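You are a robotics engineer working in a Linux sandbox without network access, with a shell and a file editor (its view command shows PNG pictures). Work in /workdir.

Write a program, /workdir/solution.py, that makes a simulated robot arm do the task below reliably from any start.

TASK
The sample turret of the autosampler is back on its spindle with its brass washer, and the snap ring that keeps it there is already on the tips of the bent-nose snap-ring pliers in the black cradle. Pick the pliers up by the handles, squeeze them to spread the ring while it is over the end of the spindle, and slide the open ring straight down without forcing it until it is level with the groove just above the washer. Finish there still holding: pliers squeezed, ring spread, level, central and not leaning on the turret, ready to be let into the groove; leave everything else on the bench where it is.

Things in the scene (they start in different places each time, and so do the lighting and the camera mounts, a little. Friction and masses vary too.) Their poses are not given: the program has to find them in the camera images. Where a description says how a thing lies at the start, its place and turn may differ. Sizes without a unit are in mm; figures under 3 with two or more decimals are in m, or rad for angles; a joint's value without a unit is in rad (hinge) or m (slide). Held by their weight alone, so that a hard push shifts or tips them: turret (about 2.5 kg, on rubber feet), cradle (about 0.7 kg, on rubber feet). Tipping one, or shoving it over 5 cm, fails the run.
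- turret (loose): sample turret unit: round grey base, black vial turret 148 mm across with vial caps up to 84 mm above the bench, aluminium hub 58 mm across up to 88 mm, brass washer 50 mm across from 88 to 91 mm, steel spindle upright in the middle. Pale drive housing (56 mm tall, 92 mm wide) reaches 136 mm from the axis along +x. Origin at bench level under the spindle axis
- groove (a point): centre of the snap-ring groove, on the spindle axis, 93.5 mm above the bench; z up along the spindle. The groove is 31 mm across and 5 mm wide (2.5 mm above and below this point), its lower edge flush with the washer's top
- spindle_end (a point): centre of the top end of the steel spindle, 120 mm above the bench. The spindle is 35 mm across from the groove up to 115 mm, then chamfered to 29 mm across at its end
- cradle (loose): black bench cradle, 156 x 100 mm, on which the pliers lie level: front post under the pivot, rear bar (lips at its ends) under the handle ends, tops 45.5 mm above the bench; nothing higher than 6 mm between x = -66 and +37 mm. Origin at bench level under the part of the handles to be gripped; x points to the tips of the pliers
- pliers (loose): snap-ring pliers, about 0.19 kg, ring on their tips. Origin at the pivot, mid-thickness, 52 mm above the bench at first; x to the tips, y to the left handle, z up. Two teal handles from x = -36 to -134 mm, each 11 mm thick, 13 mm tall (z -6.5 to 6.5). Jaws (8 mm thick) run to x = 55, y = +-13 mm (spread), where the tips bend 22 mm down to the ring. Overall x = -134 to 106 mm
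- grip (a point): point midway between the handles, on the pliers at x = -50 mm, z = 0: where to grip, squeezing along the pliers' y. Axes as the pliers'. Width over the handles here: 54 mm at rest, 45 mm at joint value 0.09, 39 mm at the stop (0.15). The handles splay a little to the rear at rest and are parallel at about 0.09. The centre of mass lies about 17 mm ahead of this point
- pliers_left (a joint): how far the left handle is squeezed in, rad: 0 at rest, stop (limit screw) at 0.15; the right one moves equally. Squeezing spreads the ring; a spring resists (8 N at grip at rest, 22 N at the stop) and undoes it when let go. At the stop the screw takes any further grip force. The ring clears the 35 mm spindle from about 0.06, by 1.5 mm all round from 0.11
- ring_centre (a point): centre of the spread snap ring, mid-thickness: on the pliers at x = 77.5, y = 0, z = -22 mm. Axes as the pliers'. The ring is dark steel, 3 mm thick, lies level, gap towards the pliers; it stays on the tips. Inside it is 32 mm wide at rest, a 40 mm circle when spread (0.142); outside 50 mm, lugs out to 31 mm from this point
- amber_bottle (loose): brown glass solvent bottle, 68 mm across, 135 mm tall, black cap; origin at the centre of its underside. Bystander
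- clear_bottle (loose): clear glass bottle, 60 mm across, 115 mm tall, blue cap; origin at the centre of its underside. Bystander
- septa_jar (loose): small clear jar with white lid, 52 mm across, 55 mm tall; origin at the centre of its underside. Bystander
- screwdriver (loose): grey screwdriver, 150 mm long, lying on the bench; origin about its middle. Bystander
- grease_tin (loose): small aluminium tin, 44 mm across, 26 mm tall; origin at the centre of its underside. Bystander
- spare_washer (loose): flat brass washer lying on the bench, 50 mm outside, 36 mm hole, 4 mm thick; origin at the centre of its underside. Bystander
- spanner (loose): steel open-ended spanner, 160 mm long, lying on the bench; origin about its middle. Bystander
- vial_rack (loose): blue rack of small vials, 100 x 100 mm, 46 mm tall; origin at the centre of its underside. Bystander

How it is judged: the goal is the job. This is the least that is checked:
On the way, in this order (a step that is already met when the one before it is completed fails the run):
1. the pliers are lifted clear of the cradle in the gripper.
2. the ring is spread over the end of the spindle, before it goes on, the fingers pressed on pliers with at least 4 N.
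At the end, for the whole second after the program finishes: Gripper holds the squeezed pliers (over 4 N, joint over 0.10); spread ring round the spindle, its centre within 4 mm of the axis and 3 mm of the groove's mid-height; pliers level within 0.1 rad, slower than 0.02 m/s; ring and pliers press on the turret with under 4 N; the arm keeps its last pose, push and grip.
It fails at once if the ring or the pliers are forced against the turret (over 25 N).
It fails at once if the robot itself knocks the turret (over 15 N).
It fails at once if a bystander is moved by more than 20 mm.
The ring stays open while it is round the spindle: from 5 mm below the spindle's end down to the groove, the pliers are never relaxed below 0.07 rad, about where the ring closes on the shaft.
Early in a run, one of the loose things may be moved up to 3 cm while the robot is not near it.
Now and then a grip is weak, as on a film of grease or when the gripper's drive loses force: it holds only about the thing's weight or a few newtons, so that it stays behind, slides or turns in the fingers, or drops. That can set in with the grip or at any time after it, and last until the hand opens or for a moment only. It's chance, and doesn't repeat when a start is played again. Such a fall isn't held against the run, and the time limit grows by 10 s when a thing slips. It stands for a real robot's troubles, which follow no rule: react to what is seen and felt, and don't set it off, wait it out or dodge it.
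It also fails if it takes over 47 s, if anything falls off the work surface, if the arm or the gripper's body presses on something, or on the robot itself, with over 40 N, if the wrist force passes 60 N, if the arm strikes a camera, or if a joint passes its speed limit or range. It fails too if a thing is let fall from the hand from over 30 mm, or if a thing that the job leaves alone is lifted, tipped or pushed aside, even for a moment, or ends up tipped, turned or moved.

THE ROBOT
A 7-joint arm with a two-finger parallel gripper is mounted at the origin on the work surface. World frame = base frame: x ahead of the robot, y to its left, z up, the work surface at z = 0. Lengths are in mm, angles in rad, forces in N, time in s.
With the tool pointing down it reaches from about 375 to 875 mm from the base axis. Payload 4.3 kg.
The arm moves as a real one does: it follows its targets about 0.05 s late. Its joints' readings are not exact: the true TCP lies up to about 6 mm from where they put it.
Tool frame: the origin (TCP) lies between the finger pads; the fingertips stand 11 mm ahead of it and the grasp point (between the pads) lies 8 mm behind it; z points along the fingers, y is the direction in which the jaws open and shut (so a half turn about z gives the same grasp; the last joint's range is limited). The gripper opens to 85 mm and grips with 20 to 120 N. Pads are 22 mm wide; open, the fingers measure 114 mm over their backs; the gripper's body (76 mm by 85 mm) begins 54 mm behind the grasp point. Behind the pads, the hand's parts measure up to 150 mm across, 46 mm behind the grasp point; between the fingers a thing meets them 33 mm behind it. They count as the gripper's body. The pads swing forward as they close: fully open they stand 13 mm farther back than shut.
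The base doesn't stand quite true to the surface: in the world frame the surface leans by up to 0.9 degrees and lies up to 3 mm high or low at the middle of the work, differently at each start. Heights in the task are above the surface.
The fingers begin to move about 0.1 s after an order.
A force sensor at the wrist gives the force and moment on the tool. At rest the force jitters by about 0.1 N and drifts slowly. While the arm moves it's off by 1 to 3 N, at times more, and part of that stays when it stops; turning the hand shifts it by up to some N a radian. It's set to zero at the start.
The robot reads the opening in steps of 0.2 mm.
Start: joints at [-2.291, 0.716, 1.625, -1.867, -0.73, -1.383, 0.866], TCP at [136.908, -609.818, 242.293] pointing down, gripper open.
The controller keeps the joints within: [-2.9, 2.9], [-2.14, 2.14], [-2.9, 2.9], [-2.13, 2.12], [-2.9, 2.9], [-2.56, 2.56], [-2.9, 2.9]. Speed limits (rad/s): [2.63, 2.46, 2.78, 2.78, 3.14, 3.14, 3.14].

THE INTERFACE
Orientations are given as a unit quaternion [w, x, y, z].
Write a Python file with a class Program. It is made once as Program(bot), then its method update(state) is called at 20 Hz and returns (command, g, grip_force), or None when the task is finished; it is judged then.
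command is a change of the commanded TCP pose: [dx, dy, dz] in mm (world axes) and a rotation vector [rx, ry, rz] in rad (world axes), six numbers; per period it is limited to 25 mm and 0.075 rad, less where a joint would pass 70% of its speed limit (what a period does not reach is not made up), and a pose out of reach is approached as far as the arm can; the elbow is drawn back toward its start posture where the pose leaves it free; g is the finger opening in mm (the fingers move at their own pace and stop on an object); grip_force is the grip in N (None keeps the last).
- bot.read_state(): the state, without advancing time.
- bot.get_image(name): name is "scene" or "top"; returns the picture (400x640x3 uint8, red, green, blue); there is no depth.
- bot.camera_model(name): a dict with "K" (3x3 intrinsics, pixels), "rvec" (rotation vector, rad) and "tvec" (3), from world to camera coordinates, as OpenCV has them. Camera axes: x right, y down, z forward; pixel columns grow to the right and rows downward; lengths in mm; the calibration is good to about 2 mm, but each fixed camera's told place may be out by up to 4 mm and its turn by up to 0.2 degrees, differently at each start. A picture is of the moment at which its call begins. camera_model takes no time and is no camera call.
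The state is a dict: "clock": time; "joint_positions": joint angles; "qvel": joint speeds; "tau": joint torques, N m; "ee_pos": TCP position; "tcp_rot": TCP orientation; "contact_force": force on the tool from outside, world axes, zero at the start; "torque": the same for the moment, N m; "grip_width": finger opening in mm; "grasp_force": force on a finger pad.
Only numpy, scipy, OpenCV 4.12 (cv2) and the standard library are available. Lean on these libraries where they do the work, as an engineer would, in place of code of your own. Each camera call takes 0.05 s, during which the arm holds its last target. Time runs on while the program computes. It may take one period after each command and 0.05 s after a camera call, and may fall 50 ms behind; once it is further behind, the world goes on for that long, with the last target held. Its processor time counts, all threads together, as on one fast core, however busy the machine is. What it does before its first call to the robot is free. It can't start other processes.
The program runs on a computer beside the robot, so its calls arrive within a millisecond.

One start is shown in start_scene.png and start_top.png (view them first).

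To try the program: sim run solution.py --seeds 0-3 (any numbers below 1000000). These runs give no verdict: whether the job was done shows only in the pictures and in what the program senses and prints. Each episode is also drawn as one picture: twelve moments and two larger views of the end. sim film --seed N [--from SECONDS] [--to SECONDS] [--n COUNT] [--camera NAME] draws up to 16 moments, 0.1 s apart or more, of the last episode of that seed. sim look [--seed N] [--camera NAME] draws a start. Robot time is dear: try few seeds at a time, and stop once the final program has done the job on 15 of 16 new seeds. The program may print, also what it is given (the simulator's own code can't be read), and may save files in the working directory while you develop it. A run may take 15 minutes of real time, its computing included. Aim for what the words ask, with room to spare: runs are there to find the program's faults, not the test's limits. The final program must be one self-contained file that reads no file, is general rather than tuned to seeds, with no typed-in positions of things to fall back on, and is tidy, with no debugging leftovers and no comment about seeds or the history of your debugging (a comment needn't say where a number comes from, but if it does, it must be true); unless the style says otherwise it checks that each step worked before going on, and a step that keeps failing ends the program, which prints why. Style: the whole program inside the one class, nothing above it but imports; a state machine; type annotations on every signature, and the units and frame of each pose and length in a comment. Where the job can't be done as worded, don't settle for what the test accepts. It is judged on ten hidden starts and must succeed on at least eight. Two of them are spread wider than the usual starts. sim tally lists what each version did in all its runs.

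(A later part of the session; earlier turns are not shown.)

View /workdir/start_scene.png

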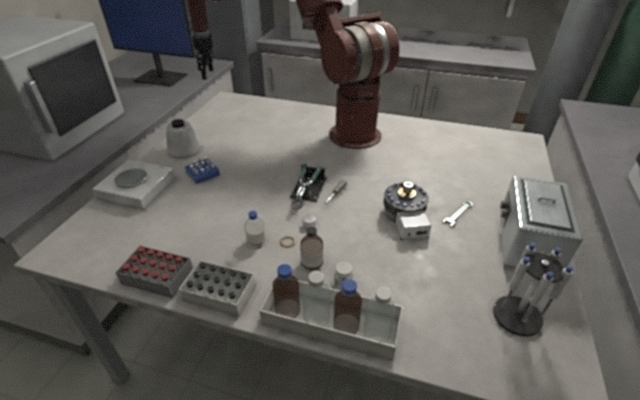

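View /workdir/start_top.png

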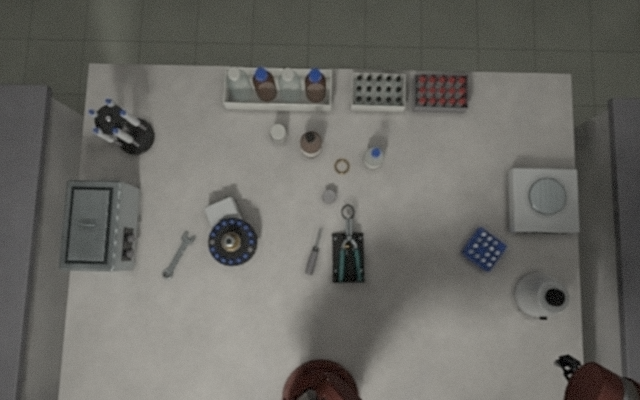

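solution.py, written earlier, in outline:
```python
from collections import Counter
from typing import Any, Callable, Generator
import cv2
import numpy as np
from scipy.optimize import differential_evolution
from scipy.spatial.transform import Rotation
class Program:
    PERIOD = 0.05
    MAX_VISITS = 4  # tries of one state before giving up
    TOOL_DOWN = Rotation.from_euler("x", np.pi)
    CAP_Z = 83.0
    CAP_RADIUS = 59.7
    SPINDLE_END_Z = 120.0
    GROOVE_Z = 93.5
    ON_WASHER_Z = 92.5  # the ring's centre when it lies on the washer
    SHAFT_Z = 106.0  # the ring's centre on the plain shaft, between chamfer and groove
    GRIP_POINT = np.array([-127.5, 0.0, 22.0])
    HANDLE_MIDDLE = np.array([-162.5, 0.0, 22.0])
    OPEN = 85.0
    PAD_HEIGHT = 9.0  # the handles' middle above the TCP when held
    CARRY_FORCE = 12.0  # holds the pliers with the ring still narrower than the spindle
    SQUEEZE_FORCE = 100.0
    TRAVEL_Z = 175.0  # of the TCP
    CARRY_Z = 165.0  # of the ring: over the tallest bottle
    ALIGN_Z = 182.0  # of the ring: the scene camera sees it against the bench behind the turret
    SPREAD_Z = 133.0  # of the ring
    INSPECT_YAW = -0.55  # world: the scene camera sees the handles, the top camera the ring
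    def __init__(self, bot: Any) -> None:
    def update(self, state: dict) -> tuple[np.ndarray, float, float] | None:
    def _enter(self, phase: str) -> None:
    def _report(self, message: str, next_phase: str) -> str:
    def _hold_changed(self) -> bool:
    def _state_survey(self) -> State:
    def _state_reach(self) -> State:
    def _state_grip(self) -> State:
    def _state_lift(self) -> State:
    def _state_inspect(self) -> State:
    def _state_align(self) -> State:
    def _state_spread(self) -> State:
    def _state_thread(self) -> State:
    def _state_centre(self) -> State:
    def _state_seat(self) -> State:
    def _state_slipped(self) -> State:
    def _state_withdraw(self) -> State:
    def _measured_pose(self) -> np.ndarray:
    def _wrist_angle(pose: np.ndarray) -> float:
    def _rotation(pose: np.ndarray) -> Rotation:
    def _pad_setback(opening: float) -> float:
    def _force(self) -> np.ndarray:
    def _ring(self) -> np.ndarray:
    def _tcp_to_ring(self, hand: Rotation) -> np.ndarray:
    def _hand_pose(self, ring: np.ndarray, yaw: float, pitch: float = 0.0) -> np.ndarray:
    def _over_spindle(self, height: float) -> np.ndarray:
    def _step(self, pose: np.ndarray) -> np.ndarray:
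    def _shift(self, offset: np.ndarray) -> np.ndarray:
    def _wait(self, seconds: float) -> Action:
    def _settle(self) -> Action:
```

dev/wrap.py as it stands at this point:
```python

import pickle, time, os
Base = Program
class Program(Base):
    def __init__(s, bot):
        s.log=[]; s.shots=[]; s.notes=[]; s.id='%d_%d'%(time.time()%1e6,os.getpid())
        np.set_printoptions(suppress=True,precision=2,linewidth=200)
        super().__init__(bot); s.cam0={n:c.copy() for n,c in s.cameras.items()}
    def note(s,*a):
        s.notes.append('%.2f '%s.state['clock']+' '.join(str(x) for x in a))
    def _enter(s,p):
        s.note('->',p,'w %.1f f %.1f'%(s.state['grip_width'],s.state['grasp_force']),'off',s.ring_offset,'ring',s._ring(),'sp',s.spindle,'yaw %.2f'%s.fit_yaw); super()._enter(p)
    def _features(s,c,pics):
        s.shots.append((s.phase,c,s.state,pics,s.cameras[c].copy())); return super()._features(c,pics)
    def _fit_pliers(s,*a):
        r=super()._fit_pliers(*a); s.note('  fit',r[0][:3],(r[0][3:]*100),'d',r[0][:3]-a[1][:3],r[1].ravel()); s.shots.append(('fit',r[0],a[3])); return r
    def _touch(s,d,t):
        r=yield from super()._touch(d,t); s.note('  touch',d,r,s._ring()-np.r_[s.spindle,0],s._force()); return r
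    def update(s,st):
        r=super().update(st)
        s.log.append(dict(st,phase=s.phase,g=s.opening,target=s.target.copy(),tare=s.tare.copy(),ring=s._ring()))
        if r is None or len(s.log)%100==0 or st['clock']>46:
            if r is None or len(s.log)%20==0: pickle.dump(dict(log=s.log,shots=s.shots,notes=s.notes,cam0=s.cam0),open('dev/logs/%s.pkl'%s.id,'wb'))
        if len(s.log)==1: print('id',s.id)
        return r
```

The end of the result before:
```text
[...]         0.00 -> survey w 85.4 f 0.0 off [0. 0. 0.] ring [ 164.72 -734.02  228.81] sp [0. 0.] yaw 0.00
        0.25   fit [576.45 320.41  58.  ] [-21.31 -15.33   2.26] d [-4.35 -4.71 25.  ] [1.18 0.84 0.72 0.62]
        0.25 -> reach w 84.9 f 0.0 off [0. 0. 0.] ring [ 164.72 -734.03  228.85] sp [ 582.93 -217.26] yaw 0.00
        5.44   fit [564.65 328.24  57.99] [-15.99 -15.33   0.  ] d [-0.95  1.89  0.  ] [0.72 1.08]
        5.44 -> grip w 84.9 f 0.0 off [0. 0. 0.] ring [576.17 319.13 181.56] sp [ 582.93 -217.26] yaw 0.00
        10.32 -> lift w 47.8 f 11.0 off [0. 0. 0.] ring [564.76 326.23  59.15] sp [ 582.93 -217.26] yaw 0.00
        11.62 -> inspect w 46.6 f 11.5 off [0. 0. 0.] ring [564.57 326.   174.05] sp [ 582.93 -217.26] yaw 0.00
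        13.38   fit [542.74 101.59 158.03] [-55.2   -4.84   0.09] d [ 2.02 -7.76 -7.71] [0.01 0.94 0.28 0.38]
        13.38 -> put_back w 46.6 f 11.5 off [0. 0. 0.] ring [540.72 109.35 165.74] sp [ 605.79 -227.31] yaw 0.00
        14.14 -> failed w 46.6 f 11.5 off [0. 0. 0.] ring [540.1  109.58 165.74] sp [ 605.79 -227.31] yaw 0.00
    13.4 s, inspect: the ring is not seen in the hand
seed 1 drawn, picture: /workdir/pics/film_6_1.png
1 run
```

```bash
cd /workdir; cat > dev/show.py <<'E'
import sys,pickle,glob,numpy as np,cv2,os
sys.path.insert(0,'.')
from solution import Program
from scipy.spatial.transform import Rotation as R
tiles=[]
for a in sys.argv[1:]:
  f=sorted(glob.glob('dev/logs/*.pkl'),key=os.path.getmtime)[int(a)] if a[0]=='-' else 'dev/logs/%s.pkl'%a
  d=pickle.load(open(f,'rb')); cur={}
  for s in d['shots']:
    if s[0]!='fit': cur[s[1]]=s; continue
    X=R.from_euler('ZYX',s[1][3:]).apply(np.vstack(Program._pliers_shape(s[2])))+s[1][:3]; c=[]
    for n in('top','scene'):
        P=d['cam0'][n] if False else ([t for t in d['shots'] if t[0]!='fit' and t[1]==n][-1][4]); h=X@P[:,:3].T+P[:,3]; uv=h[:,:2]/h[:,2:]; u,v=uv.mean(0).astype(int)
        I=cv2.copyMakeBorder(np.mean(cur[n][3],0),50,50,50,50,0)
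        I=cv2.resize(I[v:v+100,u:u+100],None,fx=3.8,fy=3.8,interpolation=cv2.INTER_CUBIC); I*=220/np.percentile(I,90)
        for p in (uv-[u-50,v-50]+.5)*3.8-.5: cv2.circle(I,tuple(np.round(p).astype(int)),1,(255,0,0),-1)
        cv2.putText(I,cur[n][0]+' %.1f'%cur[n][2]['clock'],(5,20),0,.6,(255,255,0),2); c.append(I)
    tiles.append(np.vstack(c))
while len(tiles)%5: tiles.append(tiles[0]*0)
cv2.imwrite('dev/a.png',np.clip(np.vstack([np.hstack(tiles[i:i+5]) for i in range(0,len(tiles),5)]),0,255)[...,::-1].astype(np.uint8))
E
cat > dev/tr.py <<'E'
import sys,pickle,glob,numpy as np,os
np.set_printoptions(suppress=True,precision=2,linewidth=200,floatmode='fixed')
a=sys.argv[1]; f=sorted(glob.glob('dev/logs/*.pkl'),key=os.path.getmtime)[int(a)] if a[0]=='-' else 'dev/logs/%s.pkl'%a
for l in pickle.load(open(f,'rb'))['log'][::int(sys.argv[4]) if len(sys.argv)>4 else 1]:
    if float(sys.argv[2])<=l['clock']<=float(sys.argv[3]): print('%.2f'%l['clock'],l['phase'],l['ee_pos'],'e',l['ee_pos']-l['target'][:3],'F',l['contact_force']-l['tare'],'M',l['torque']*100,'g %.1f w %.1f f %.1f'%(l['g'],l['grip_width'],l['grasp_force']))
E
python3 dev/show.py -1; python3 dev/tr.py -1 5.4 11.7
```

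View /workdir/dev/a.png

```text
5.58 grip [451.04 346.27 174.92] e [-0.32 -1.21 -0.08] F [0.43 0.73 0.29] M [1.50 9.55 1.57] g 85.0 w 84.9 f 0.0
5.62 grip [450.95 346.36 174.90] e [-0.41 -1.12 -0.10] F [0.12 0.93 0.28] M [1.68 9.63 1.30] g 85.0 w 84.9 f 0.0
5.67 grip [450.87 346.48 174.91] e [-0.49 -1.00 -0.09] F [0.30 0.95 0.28] M [2.32 9.83 0.59] g 85.0 w 84.9 f 0.0
5.72 grip [450.78 346.56 174.90] e [-0.58 -0.92 -0.10] F [-0.02  0.75  0.19] M [ 1.78 10.78  0.72] g 85.0 w 84.9 f 0.0
5.78 grip [450.86 346.74 174.99] e [-0.49 -0.74 -0.01] F [-0.10  0.99  0.26] M [ 1.55 10.40  1.10] g 85.0 w 84.9 f 0.0
5.83 grip [451.04 346.98 175.14] e [-0.32 -0.51  0.14] F [0.11 0.49 0.22] M [1.89 9.72 0.46] g 85.0 w 84.9 f 0.0
5.88 grip [451.24 347.19 175.31] e [-0.12 -0.29  0.31] F [0.02 0.49 0.11] M [ 2.36 10.12  0.97] g 85.0 w 84.9 f 0.0
5.92 grip [451.37 347.34 175.41] e [ 0.01 -0.14  0.41] F [-0.10  0.87 -0.14] M [ 2.55 10.13  1.45] g 85.0 w 84.9 f 0.0
5.97 grip [451.42 347.41 175.44] e [ 0.07 -0.08  0.44] F [-0.17  0.78  0.20] M [ 2.04 10.49  1.59] g 85.0 w 84.9 f 0.0
6.03 grip [451.42 347.39 175.44] e [ 0.02 -0.00  0.11] F [-0.02 -0.04 -0.10] M [2.42 9.83 1.61] g 85.0 w 84.9 f 0.0
6.08 grip [451.43 347.36 175.44] e [ 0.13 -0.04  0.84] F [ 0.07 -0.08  0.40] M [ 2.47 10.62  0.84] g 85.0 w 84.9 f 0.0
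6.12 grip [451.42 347.38 175.38] e [ 0.35 -0.05  2.56] F [0.25 0.07 0.21] M [ 1.22 10.00  1.16] g 85.0 w 84.9 f 0.0
6.17 grip [451.31 347.76 175.05] e [0.66 0.29 5.33] F [-0.13 -0.11  0.45] M [1.06 9.74 0.87] g 85.0 w 84.9 f 0.0
6.22 grip [451.13 348.32 174.17] e [1.07 0.80 8.93] F [0.08 0.84 0.98] M [2.26 9.13 0.54] g 85.0 w 84.9 f 0.0
6.28 grip [450.68 348.80 172.05] e [ 1.41  1.21 12.69] F [0.09 0.21 1.24] M [ 2.36 10.29  1.05] g 85.0 w 84.9 f 0.0
6.33 grip [450.27 348.98 168.37] e [ 1.94  1.30 16.12] F [-0.44 -0.11 -0.18] M [2.30 9.98 0.97] g 85.0 w 84.9 f 0.0
6.38 grip [450.09 348.79 163.09] e [ 2.84  1.01 18.96] F [-0.73  0.91  0.38] M [ 2.03 10.05  0.49] g 85.0 w 84.9 f 0.0
6.42 grip [449.83 348.31 156.27] e [ 3.75  0.42 20.95] F [1.84 1.19 1.32] M [2.37 8.83 1.30] g 85.0 w 84.9 f 0.0
6.47 grip [449.20 347.71 148.13] e [ 4.34 -0.29 22.00] F [ 1.18 -0.55 -0.77] M [1.91 9.19 1.52] g 85.0 w 84.9 f 0.0
6.53 grip [448.19 347.11 139.05] e [ 4.56 -1.01 22.10] F [ 0.91 -0.62  0.54] M [1.21 9.38 2.00] g 85.0 w 84.9 f 0.0
6.58 grip [446.84 346.70 129.41] e [ 4.38 -1.54 21.29] F [-1.13  0.60  1.28] M [ 1.09 10.29  0.91] g 85.0 w 84.9 f 0.0
6.62 grip [445.29 346.53 119.65] e [ 3.91 -1.80 19.64] F [ 1.10 -0.06 -0.76] M [ 1.48 10.87  0.64] g 85.0 w 84.9 f 0.0
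6.67 grip [443.64 346.58 110.17] e [ 3.21 -1.84 17.27] F [-0.79 -1.27  0.01] M [ 1.37 11.16  1.19] g 85.0 w 84.9 f 0.0
6.72 grip [442.04 346.75 101.34] e [ 2.38 -1.74 14.31] F [-0.42 -1.75  0.73] M [ 1.82 11.32  1.19] g 85.0 w 84.9 f 0.0
6.78 grip [440.53 346.98  93.49] e [ 1.48 -1.57 10.96] F [-0.83  0.57 -1.23] M [ 1.65 11.38  1.42] g 85.0 w 84.9 f 0.0
6.83 grip [439.25 347.19  86.93] e [ 0.60 -1.40  7.49] F [-0.30  0.33 -2.03] M [ 1.74 11.85  1.88] g 85.0 w 84.9 f 0.0
6.88 grip [438.23 347.38  81.86] e [-0.18 -1.23  4.19] F [ 1.08 -0.04 -0.36] M [ 1.65 11.92  1.32] g 85.0 w 84.9 f 0.0
6.92 grip [437.55 347.58  78.41] e [-0.76 -1.04  1.47] F [-0.90  0.44 -0.65] M [ 1.50 11.95  1.68] g 85.0 w 84.9 f 0.0
6.97 grip [437.27 347.98  76.59] e [-1.03 -0.64 -0.24] F [-0.27  0.29 -0.17] M [ 0.93 11.93  1.63] g 85.0 w 84.9 f 0.0
7.03 grip [437.36 348.49  76.21] e [-0.94 -0.14 -0.57] F [ 0.46 -0.45  0.01] M [-1.30  9.48 -0.05] g 85.0 w 84.9 f 0.0
7.08 grip [437.35 348.93  76.32] e [-0.94  0.31 -0.16] F [ 0.53 -0.16  0.60] M [1.15 9.56 1.12] g 85.0 w 84.9 f 0.0
7.12 grip [437.37 349.34  76.45] e [-0.93  0.71  0.70] F [0.09 0.37 0.64] M [ 2.86 10.70  1.52] g 85.0 w 84.9 f 0.0
7.17 grip [437.57 349.50  76.53] e [-0.73  0.88  2.03] F [-0.10  0.08 -0.07] M [ 1.76 12.12  0.71] g 85.0 w 84.9 f 0.0
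7.22 grip [437.95 350.05  76.64] e [-0.34  1.43  3.94] F [-0.14 -0.69 -0.61] M [ 0.51 12.37  0.97] g 85.0 w 84.9 f 0.0
7.28 grip [438.69 351.06  76.68] e [0.40 2.44 6.31] F [ 0.16 -0.49 -0.03] M [ 4.25 11.37  1.27] g 85.0 w 84.9 f 0.0
7.33 grip [439.74 351.30  75.94] e [1.45 2.68 8.37] F [-0.24 -0.35  0.91] M [ 3.14 10.22  1.33] g 85.0 w 84.9 f 0.0
7.38 grip [440.69 350.68  74.05] e [2.39 2.05 9.63] F [-0.35 -0.14  0.85] M [2.04 8.77 0.97] g 85.0 w 84.9 f 0.0
7.42 grip [441.28 349.49  71.00] e [2.99 0.87 9.96] F [ 0.17 -0.10  0.58] M [1.43 9.47 0.81] g 85.0 w 84.9 f 0.0
7.47 grip [441.39 348.25  67.00] e [ 3.09 -0.37  9.40] F [ 0.64 -0.22  1.88] M [0.18 8.67 0.54] g 85.0 w 84.9 f 0.0
7.53 grip [441.00 347.38  62.46] e [ 2.71 -1.25  8.23] F [-0.38 -0.81 -0.29] M [-0.33  9.38  1.48] g 85.0 w 84.9 f 0.0
7.58 grip [440.28 347.03  57.81] e [ 1.98 -1.59  6.73] F [-0.20 -0.38  0.01] M [-0.26 10.07  0.91] g 85.0 w 84.9 f 0.0
7.62 grip [439.38 347.17  53.38] e [ 1.09 -1.45  5.09] F [-0.75 -0.23 -0.42] M [ 1.23 11.56  1.26] g 85.0 w 84.9 f 0.0
7.67 grip [438.52 347.61  49.48] e [ 0.22 -1.02  3.53] F [ 0.55 -1.44 -0.19] M [ 1.70 10.42  1.39] g 85.0 w 84.9 f 0.0
7.72 grip [437.87 348.09  46.26] e [-0.42 -0.53  2.12] F [ 0.53 -0.33  0.23] M [ 1.96 11.18  1.27] g 85.0 w 84.9 f 0.0
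7.78 grip [437.51 348.49  43.83] e [-0.79 -0.13  0.94] F [ 0.22 -0.37  0.64] M [ 1.32 10.88  1.45] g 85.0 w 84.9 f 0.0
7.83 grip [437.42 348.72  42.20] e [-0.87  0.10  0.03] F [-0.27  0.88  0.82] M [ 2.32 11.18  1.21] g 85.0 w 84.9 f 0.0
7.88 grip [437.55 348.77  41.30] e [-0.75  0.14 -0.57] F [ 0.33  0.17 -0.34] M [ 1.72 11.26  1.93] g 85.0 w 84.9 f 0.0
7.92 grip [437.78 348.75  41.03] e [-0.51  0.13 -0.80] F [ 0.11 -0.35  0.09] M [ 1.53 10.41  1.13] g 85.0 w 84.9 f 0.0
7.97 grip [437.97 348.71  41.05] e [-0.32  0.08 -0.78] F [ 0.71 -0.38  0.14] M [0.42 9.54 0.72] g 85.0 w 84.9 f 0.0
8.03 grip [437.95 348.73  41.05] e [-0.34  0.10 -0.77] F [ 0.34 -0.09  0.12] M [0.53 9.83 0.84] g 85.0 w 84.9 f 0.0
8.07 grip [437.98 348.72  41.06] e [-0.32  0.09 -0.76] F [ 0.48 -0.24  0.33] M [ 1.45 10.02  1.25] g 85.0 w 84.9 f 0.0
8.12 grip [437.96 348.73  41.06] e [-0.33  0.11 -0.76] F [ 0.71 -0.25  0.26] M [ 1.59 10.11  1.14] g 85.0 w 84.9 f 0.0
8.18 grip [437.97 348.72  41.06] e [ 0.00  0.00 -1.12] F [-0.07  0.11  0.11] M [ 1.38 10.16  1.28] g 82.0 w 84.9 f 0.0
8.22 grip [437.99 348.72  41.10] e [ 0.02 -0.00 -2.13] F [-0.34 -0.15 -0.21] M [ 0.94 10.98  0.99] g 79.0 w 84.9 f 0.0
8.28 grip [438.24 348.92  41.63] e [ 0.27  0.21 -2.60] F [-0.66 -0.18 -0.23] M [-0.32 10.78  0.49] g 76.0 w 84.9 f 0.0
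8.32 grip [438.57 349.57  42.76] e [ 0.60  0.86 -1.80] F [-0.55  0.26 -0.34] M [-0.41  9.96  0.80] g 75.0 w 82.1 f 0.0
8.38 grip [438.55 350.39  44.13] e [ 0.58  1.67 -0.73] F [-0.33  0.13  0.87] M [2.15 9.82 0.85] g 74.0 w 79.1 f 0.0
8.43 grip [438.37 350.76  45.39] e [0.40 2.05 0.21] F [-0.22  0.19 -0.07] M [ 2.15 11.35  1.32] g 73.0 w 76.1 f 0.0
8.47 grip [438.33 350.79  46.29] e [0.36 2.07 0.82] F [-0.12  0.33 -0.64] M [ 1.81 11.31  1.31] g 72.0 w 74.9 f 0.0
8.53 grip [438.45 350.66  46.85] e [0.48 1.94 1.07] F [-0.47  0.31 -0.32] M [ 1.82 10.86  1.13] g 71.0 w 74.0 f 0.0
8.57 grip [438.62 350.36  47.09] e [0.65 1.64 1.03] F [-0.10  0.25 -0.37] M [ 2.37 10.87  1.71] g 70.0 w 73.1 f 0.0
8.62 grip [438.70 349.85  47.11] e [0.73 1.13 0.76] F [ 0.03  0.49 -0.28] M [ 1.10 10.61  1.36] g 69.0 w 71.9 f 0.0
8.68 grip [438.71 349.29  47.08] e [0.74 0.57 0.46] F [-0.47  0.08 -0.57] M [ 0.62 10.97  1.12] g 68.0 w 71.0 f 0.0
8.72 grip [438.64 348.85  47.06] e [0.67 0.13 0.17] F [-0.15  0.13 -0.41] M [ 1.10 10.70  1.24] g 67.0 w 70.1 f 0.0
8.78 grip [438.58 348.65  47.18] e [ 0.61 -0.06  0.03] F [-0.23  0.14 -0.49] M [ 1.17 11.43  0.73] g 66.0 w 69.1 f 0.0
8.82 grip [438.54 348.66  47.41] e [ 0.57 -0.06 -0.01] F [-0.21 -0.06 -0.28] M [ 1.20 10.36  1.19] g 65.0 w 68.0 f 0.0
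8.88 grip [438.53 348.72  47.72] e [0.56 0.00 0.05] F [-0.37  0.08 -0.11] M [ 0.83 10.90  1.48] g 64.0 w 67.0 f 0.0
8.93 grip [438.52 348.78  48.06] e [0.55 0.06 0.15] F [-0.77  0.30 -0.41] M [ 1.48 10.02  1.37] g 63.0 w 66.1 f 0.0
8.97 grip [438.54 348.79  48.43] e [0.57 0.07 0.27] F [-0.80 -0.26 -0.83] M [-3.82 12.96  1.60] g 62.0 w 65.0 f 0.2
9.03 grip [438.56 348.78  48.75] e [0.59 0.07 0.36] F [-0.28 -0.25 -0.82] M [-2.68 13.48  0.14] g 61.0 w 64.0 f 0.2
9.07 grip [438.58 348.77  49.05] e [0.61 0.05 0.43] F [-0.48 -0.31 -0.65] M [-3.90 14.12  0.15] g 60.0 w 63.1 f 0.2
9.12 grip [438.61 348.75  49.31] e [0.64 0.03 0.47] F [-0.60 -0.04 -0.46] M [-3.74 14.75  0.14] g 59.0 w 61.9 f 0.2
9.18 grip [438.62 348.66  49.54] e [0.71 0.34 0.47] F [-0.55 -1.25 -0.38] M [-20.92  21.60  -2.80] g 58.0 w 61.0 f 0.7
9.22 grip [438.61 348.48  49.72] e [0.80 0.78 0.44] F [ 0.05 -2.15 -0.25] M [-38.08  14.71  -2.19] g 57.0 w 60.1 f 1.1
9.28 grip [438.45 348.43  49.90] e [0.73 1.29 0.52] F [ 1.58 -2.17 -0.13] M [-50.43 -23.08   1.14] g 56.5 w 59.2 f 1.9
9.32 grip [438.32 347.91  50.10] e [0.59 0.69 0.61] F [-0.23  2.66  0.69] M [35.21  4.72 11.76] g 56.0 w 58.2 f 5.2
9.38 grip [438.37 346.66  50.28] e [ 0.63 -0.59  0.68] F [-1.20  1.49  1.31] M [42.30 14.39 11.07] g 55.5 w 57.1 f 6.1
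9.43 grip [438.72 345.40  50.46] e [ 0.98 -1.88  0.76] F [-0.62  0.90 -1.03] M [12.24 16.34  5.48] g 55.0 w 56.6 f 6.2
9.47 grip [439.12 344.66  50.61] e [ 1.38 -2.61  0.81] F [-0.32  0.22 -1.17] M [ 9.58 15.36  5.67] g 54.5 w 56.1 f 6.3
9.53 grip [439.16 344.73  50.65] e [ 1.43 -2.51  0.75] F [-1.00 -1.11  0.02] M [-15.78  22.26  -4.76] g 54.0 w 55.7 f 6.3
9.57 grip [439.06 345.04  50.64] e [ 1.34 -2.12  0.46] F [ 1.20 -2.88  4.68] M [-61.09 -20.06 -16.09] g 53.5 w 55.2 f 7.3
9.62 grip [438.98 345.24  50.69] e [ 1.28 -1.84  0.08] F [ 1.32 -4.19  7.97] M [-79.73 -31.78 -27.24] g 53.0 w 54.8 f 9.2
9.68 grip [438.95 345.42  50.90] e [ 1.25 -1.64  0.15] F [ 0.93 -0.91  1.67] M [-17.36  -6.24 -14.32] g 52.5 w 54.3 f 7.8
9.72 grip [438.91 345.49  51.17] e [ 1.21 -1.57  0.33] F [ 0.51 -0.49 -1.31] M [-5.99  8.09 -2.08] g 52.0 w 53.6 f 7.3
9.78 grip [438.83 345.59  51.45] e [ 1.12 -1.47  0.52] F [-0.14  0.00 -1.19] M [ 0.59 13.50  0.56] g 51.5 w 53.1 f 7.6
9.82 grip [438.79 345.65  51.65] e [ 1.08 -1.41  0.63] F [-0.30  0.16 -1.65] M [ 2.91 21.90  0.97] g 51.0 w 52.7 f 8.1
9.88 grip [438.79 345.72  51.79] e [ 1.08 -1.34  0.68] F [-0.29  0.10 -1.58] M [ 1.04 21.03 -0.04] g 50.5 w 52.2 f 8.6
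9.93 grip [438.81 345.80  51.88] e [ 1.10 -1.26  0.69] F [-0.64 -0.06 -1.55] M [-2.68 19.20 -2.32] g 50.0 w 51.7 f 9.0
9.97 grip [438.77 345.85  51.91] e [ 1.07 -1.21  0.63] F [-0.69  0.01 -1.61] M [-2.30 21.73 -2.35] g 49.5 w 51.3 f 9.3
10.03 grip [438.80 345.88  51.97] e [ 1.10 -1.18  0.61] F [-0.77 -0.03 -1.49] M [-0.45 22.61 -1.32] g 49.0 w 50.8 f 9.6
10.07 grip [438.73 345.86  51.99] e [ 1.02 -1.20  0.54] F [-0.27  0.22 -1.32] M [ 6.07 16.78  2.08] g 48.5 w 50.1 f 9.8
10.12 grip [438.68 345.87  52.05] e [ 0.97 -1.19  0.52] F [-0.55  0.50 -1.03] M [ 8.22 19.64  3.55] g 48.0 w 49.6 f 10.1
10.18 grip [438.69 345.87  52.14] e [ 0.98 -1.19  0.53] F [-0.74  0.30 -1.12] M [ 4.20 23.40  0.87] g 47.5 w 49.2 f 10.4
10.22 grip [438.65 346.01  52.24] e [ 0.95 -1.04  0.55] F [ 0.02 -0.52 -1.30] M [-5.81 13.99 -3.42] g 47.0 w 48.7 f 10.6
10.28 grip [438.55 346.31  52.35] e [ 0.85 -0.71  0.59] F [ 0.09 -0.82 -1.45] M [-5.75 13.20 -2.63] g 46.5 w 48.3 f 10.8
10.32 lift [438.42 346.68  52.47] e [ 0.72 -0.34  0.47] F [ 0.27 -0.63 -1.19] M [-5.27 12.88 -2.71] g 46.5 w 47.8 f 11.0
10.38 lift [438.26 346.98  52.57] e [ 0.56 -0.04 -0.47] F [ 0.20 -0.30 -1.34] M [-4.84 12.65 -1.97] g 46.5 w 47.3 f 11.3
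10.43 lift [438.07 347.37  52.75] e [ 0.37  0.35 -1.75] F [ 0.11 -0.54 -1.27] M [-6.79 11.44 -2.60] g 46.5 w 46.6 f 11.5
10.47 lift [437.57 348.27  53.26] e [-0.13  1.25 -2.27] F [ 0.79 -0.78 -1.97] M [-5.87 13.25 -1.47] g 46.5 w 46.6 f 11.5
10.53 lift [436.81 349.69  54.33] e [-0.89  2.67 -1.43] F [-0.19 -0.46 -2.21] M [ 3.58 19.99  1.00] g 46.5 w 46.6 f 11.5
10.57 lift [436.22 350.48  55.74] e [-1.48  3.46 -0.14] F [-0.46  0.37 -2.68] M [ 3.40 23.51 -0.96] g 46.5 w 46.6 f 11.5
10.62 lift [436.15 350.74  56.96] e [-1.55  3.72  0.38] F [ 0.46 -0.01 -2.79] M [ 5.58 25.27  1.92] g 46.5 w 46.6 f 11.5
10.68 lift [436.52 350.66  57.73] e [-1.18  3.64 -0.58] F [-0.63  0.06 -2.02] M [ 5.05 22.75  1.73] g 46.5 w 46.6 f 11.5
10.72 lift [437.07 349.91  58.22] e [-0.63  2.89 -3.10] F [-0.36  0.29 -2.66] M [ 6.32 22.88  1.99] g 46.5 w 46.6 f 11.5
10.78 lift [437.40 348.42  59.02] e [-0.30  1.40 -6.72] F [-0.65  1.03 -2.71] M [ 4.93 21.96  1.64] g 46.5 w 46.6 f 11.5
10.82 lift [437.22 346.67  60.78] e [ -0.48  -0.35 -10.79] F [-0.79  1.29 -2.50] M [ 2.36 21.75  1.67] g 46.5 w 46.6 f 11.5
10.88 lift [436.60 345.31  64.08] e [ -1.10  -1.71 -14.61] F [-0.61 -0.07 -2.63] M [ 2.06 23.24  0.46] g 46.5 w 46.6 f 11.5
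10.93 lift [435.78 344.63  69.29] e [ -1.92  -2.39 -17.61] F [ 0.52 -0.01 -2.58] M [ 2.78 23.82  0.48] g 46.5 w 46.6 f 11.5
10.97 lift [434.88 344.46  76.24] e [ -2.82  -2.56 -19.71] F [ 0.65 -0.13 -1.60] M [ 4.10 23.12  1.45] g 46.5 w 46.6 f 11.5
11.03 lift [433.93 344.23  84.50] e [ -3.77  -2.79 -21.01] F [-2.14 -0.78 -2.13] M [ 4.68 24.71  1.54] g 46.5 w 46.6 f 11.5
11.07 lift [433.30 343.93  93.85] e [ -4.40  -3.09 -21.40] F [-2.47  0.21 -0.37] M [ 3.78 24.70  0.96] g 46.5 w 46.6 f 11.5
11.12 lift [433.16 343.86 103.99] e [ -4.54  -3.16 -20.82] F [-0.41  0.40 -2.86] M [ 3.66 25.61  0.71] g 46.5 w 46.6 f 11.5
11.18 lift [433.49 344.04 114.54] e [ -4.20  -2.98 -19.32] F [-1.30 -0.32 -1.64] M [ 2.91 22.78  1.51] g 46.5 w 46.6 f 11.5
11.22 lift [434.06 344.42 125.02] e [ -3.64  -2.60 -17.06] F [-0.29  1.77 -1.55] M [ 3.91 22.74  0.66] g 46.5 w 46.6 f 11.5
11.28 lift [434.70 344.87 134.97] e [ -3.00  -2.15 -14.23] F [ 0.30  1.61 -1.50] M [ 4.61 21.62  0.75] g 46.5 w 46.6 f 11.5
11.32 lift [435.27 345.24 143.99] e [ -2.43  -1.78 -11.03] F [-0.67  2.19 -1.57] M [ 4.65 21.52  1.57] g 46.5 w 46.6 f 11.5
11.38 lift [435.72 345.50 151.77] e [-1.98 -1.52 -7.68] F [ 0.32  0.70 -0.56] M [ 4.39 21.72  2.09] g 46.5 w 46.6 f 11.5
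11.43 lift [436.18 345.71 158.08] e [-1.52 -1.31 -4.38] F [-0.18  0.07 -2.72] M [ 2.95 23.13  1.54] g 46.5 w 46.6 f 11.5
11.47 lift [436.77 345.92 162.73] e [-0.93 -1.10 -1.45] F [ 0.17 -0.30 -2.33] M [ 3.60 23.08  0.60] g 46.5 w 46.6 f 11.5
11.53 lift [437.45 346.16 165.68] e [-0.25 -0.86  0.79] F [-0.05 -0.65 -1.88] M [ 4.44 21.78  1.43] g 46.5 w 46.6 f 11.5
11.57 lift [437.99 346.28 166.94] e [ 0.29 -0.74  1.94] F [-0.17  0.18 -1.55] M [ 4.34 20.90  1.21] g 46.5 w 46.6 f 11.5
11.62 inspect [438.23 346.44 167.17] e [ 0.52 -0.49  2.16] F [-0.36  0.31 -1.93] M [ 6.14 23.60  2.03] g 46.5 w 46.6 f 11.5
11.68 inspect [438.19 346.46 166.86] e [0.41 0.09 1.82] F [-0.44 -0.31 -2.33] M [ 3.85 23.48  0.79] g 46.5 w 46.6 f 11.5
```

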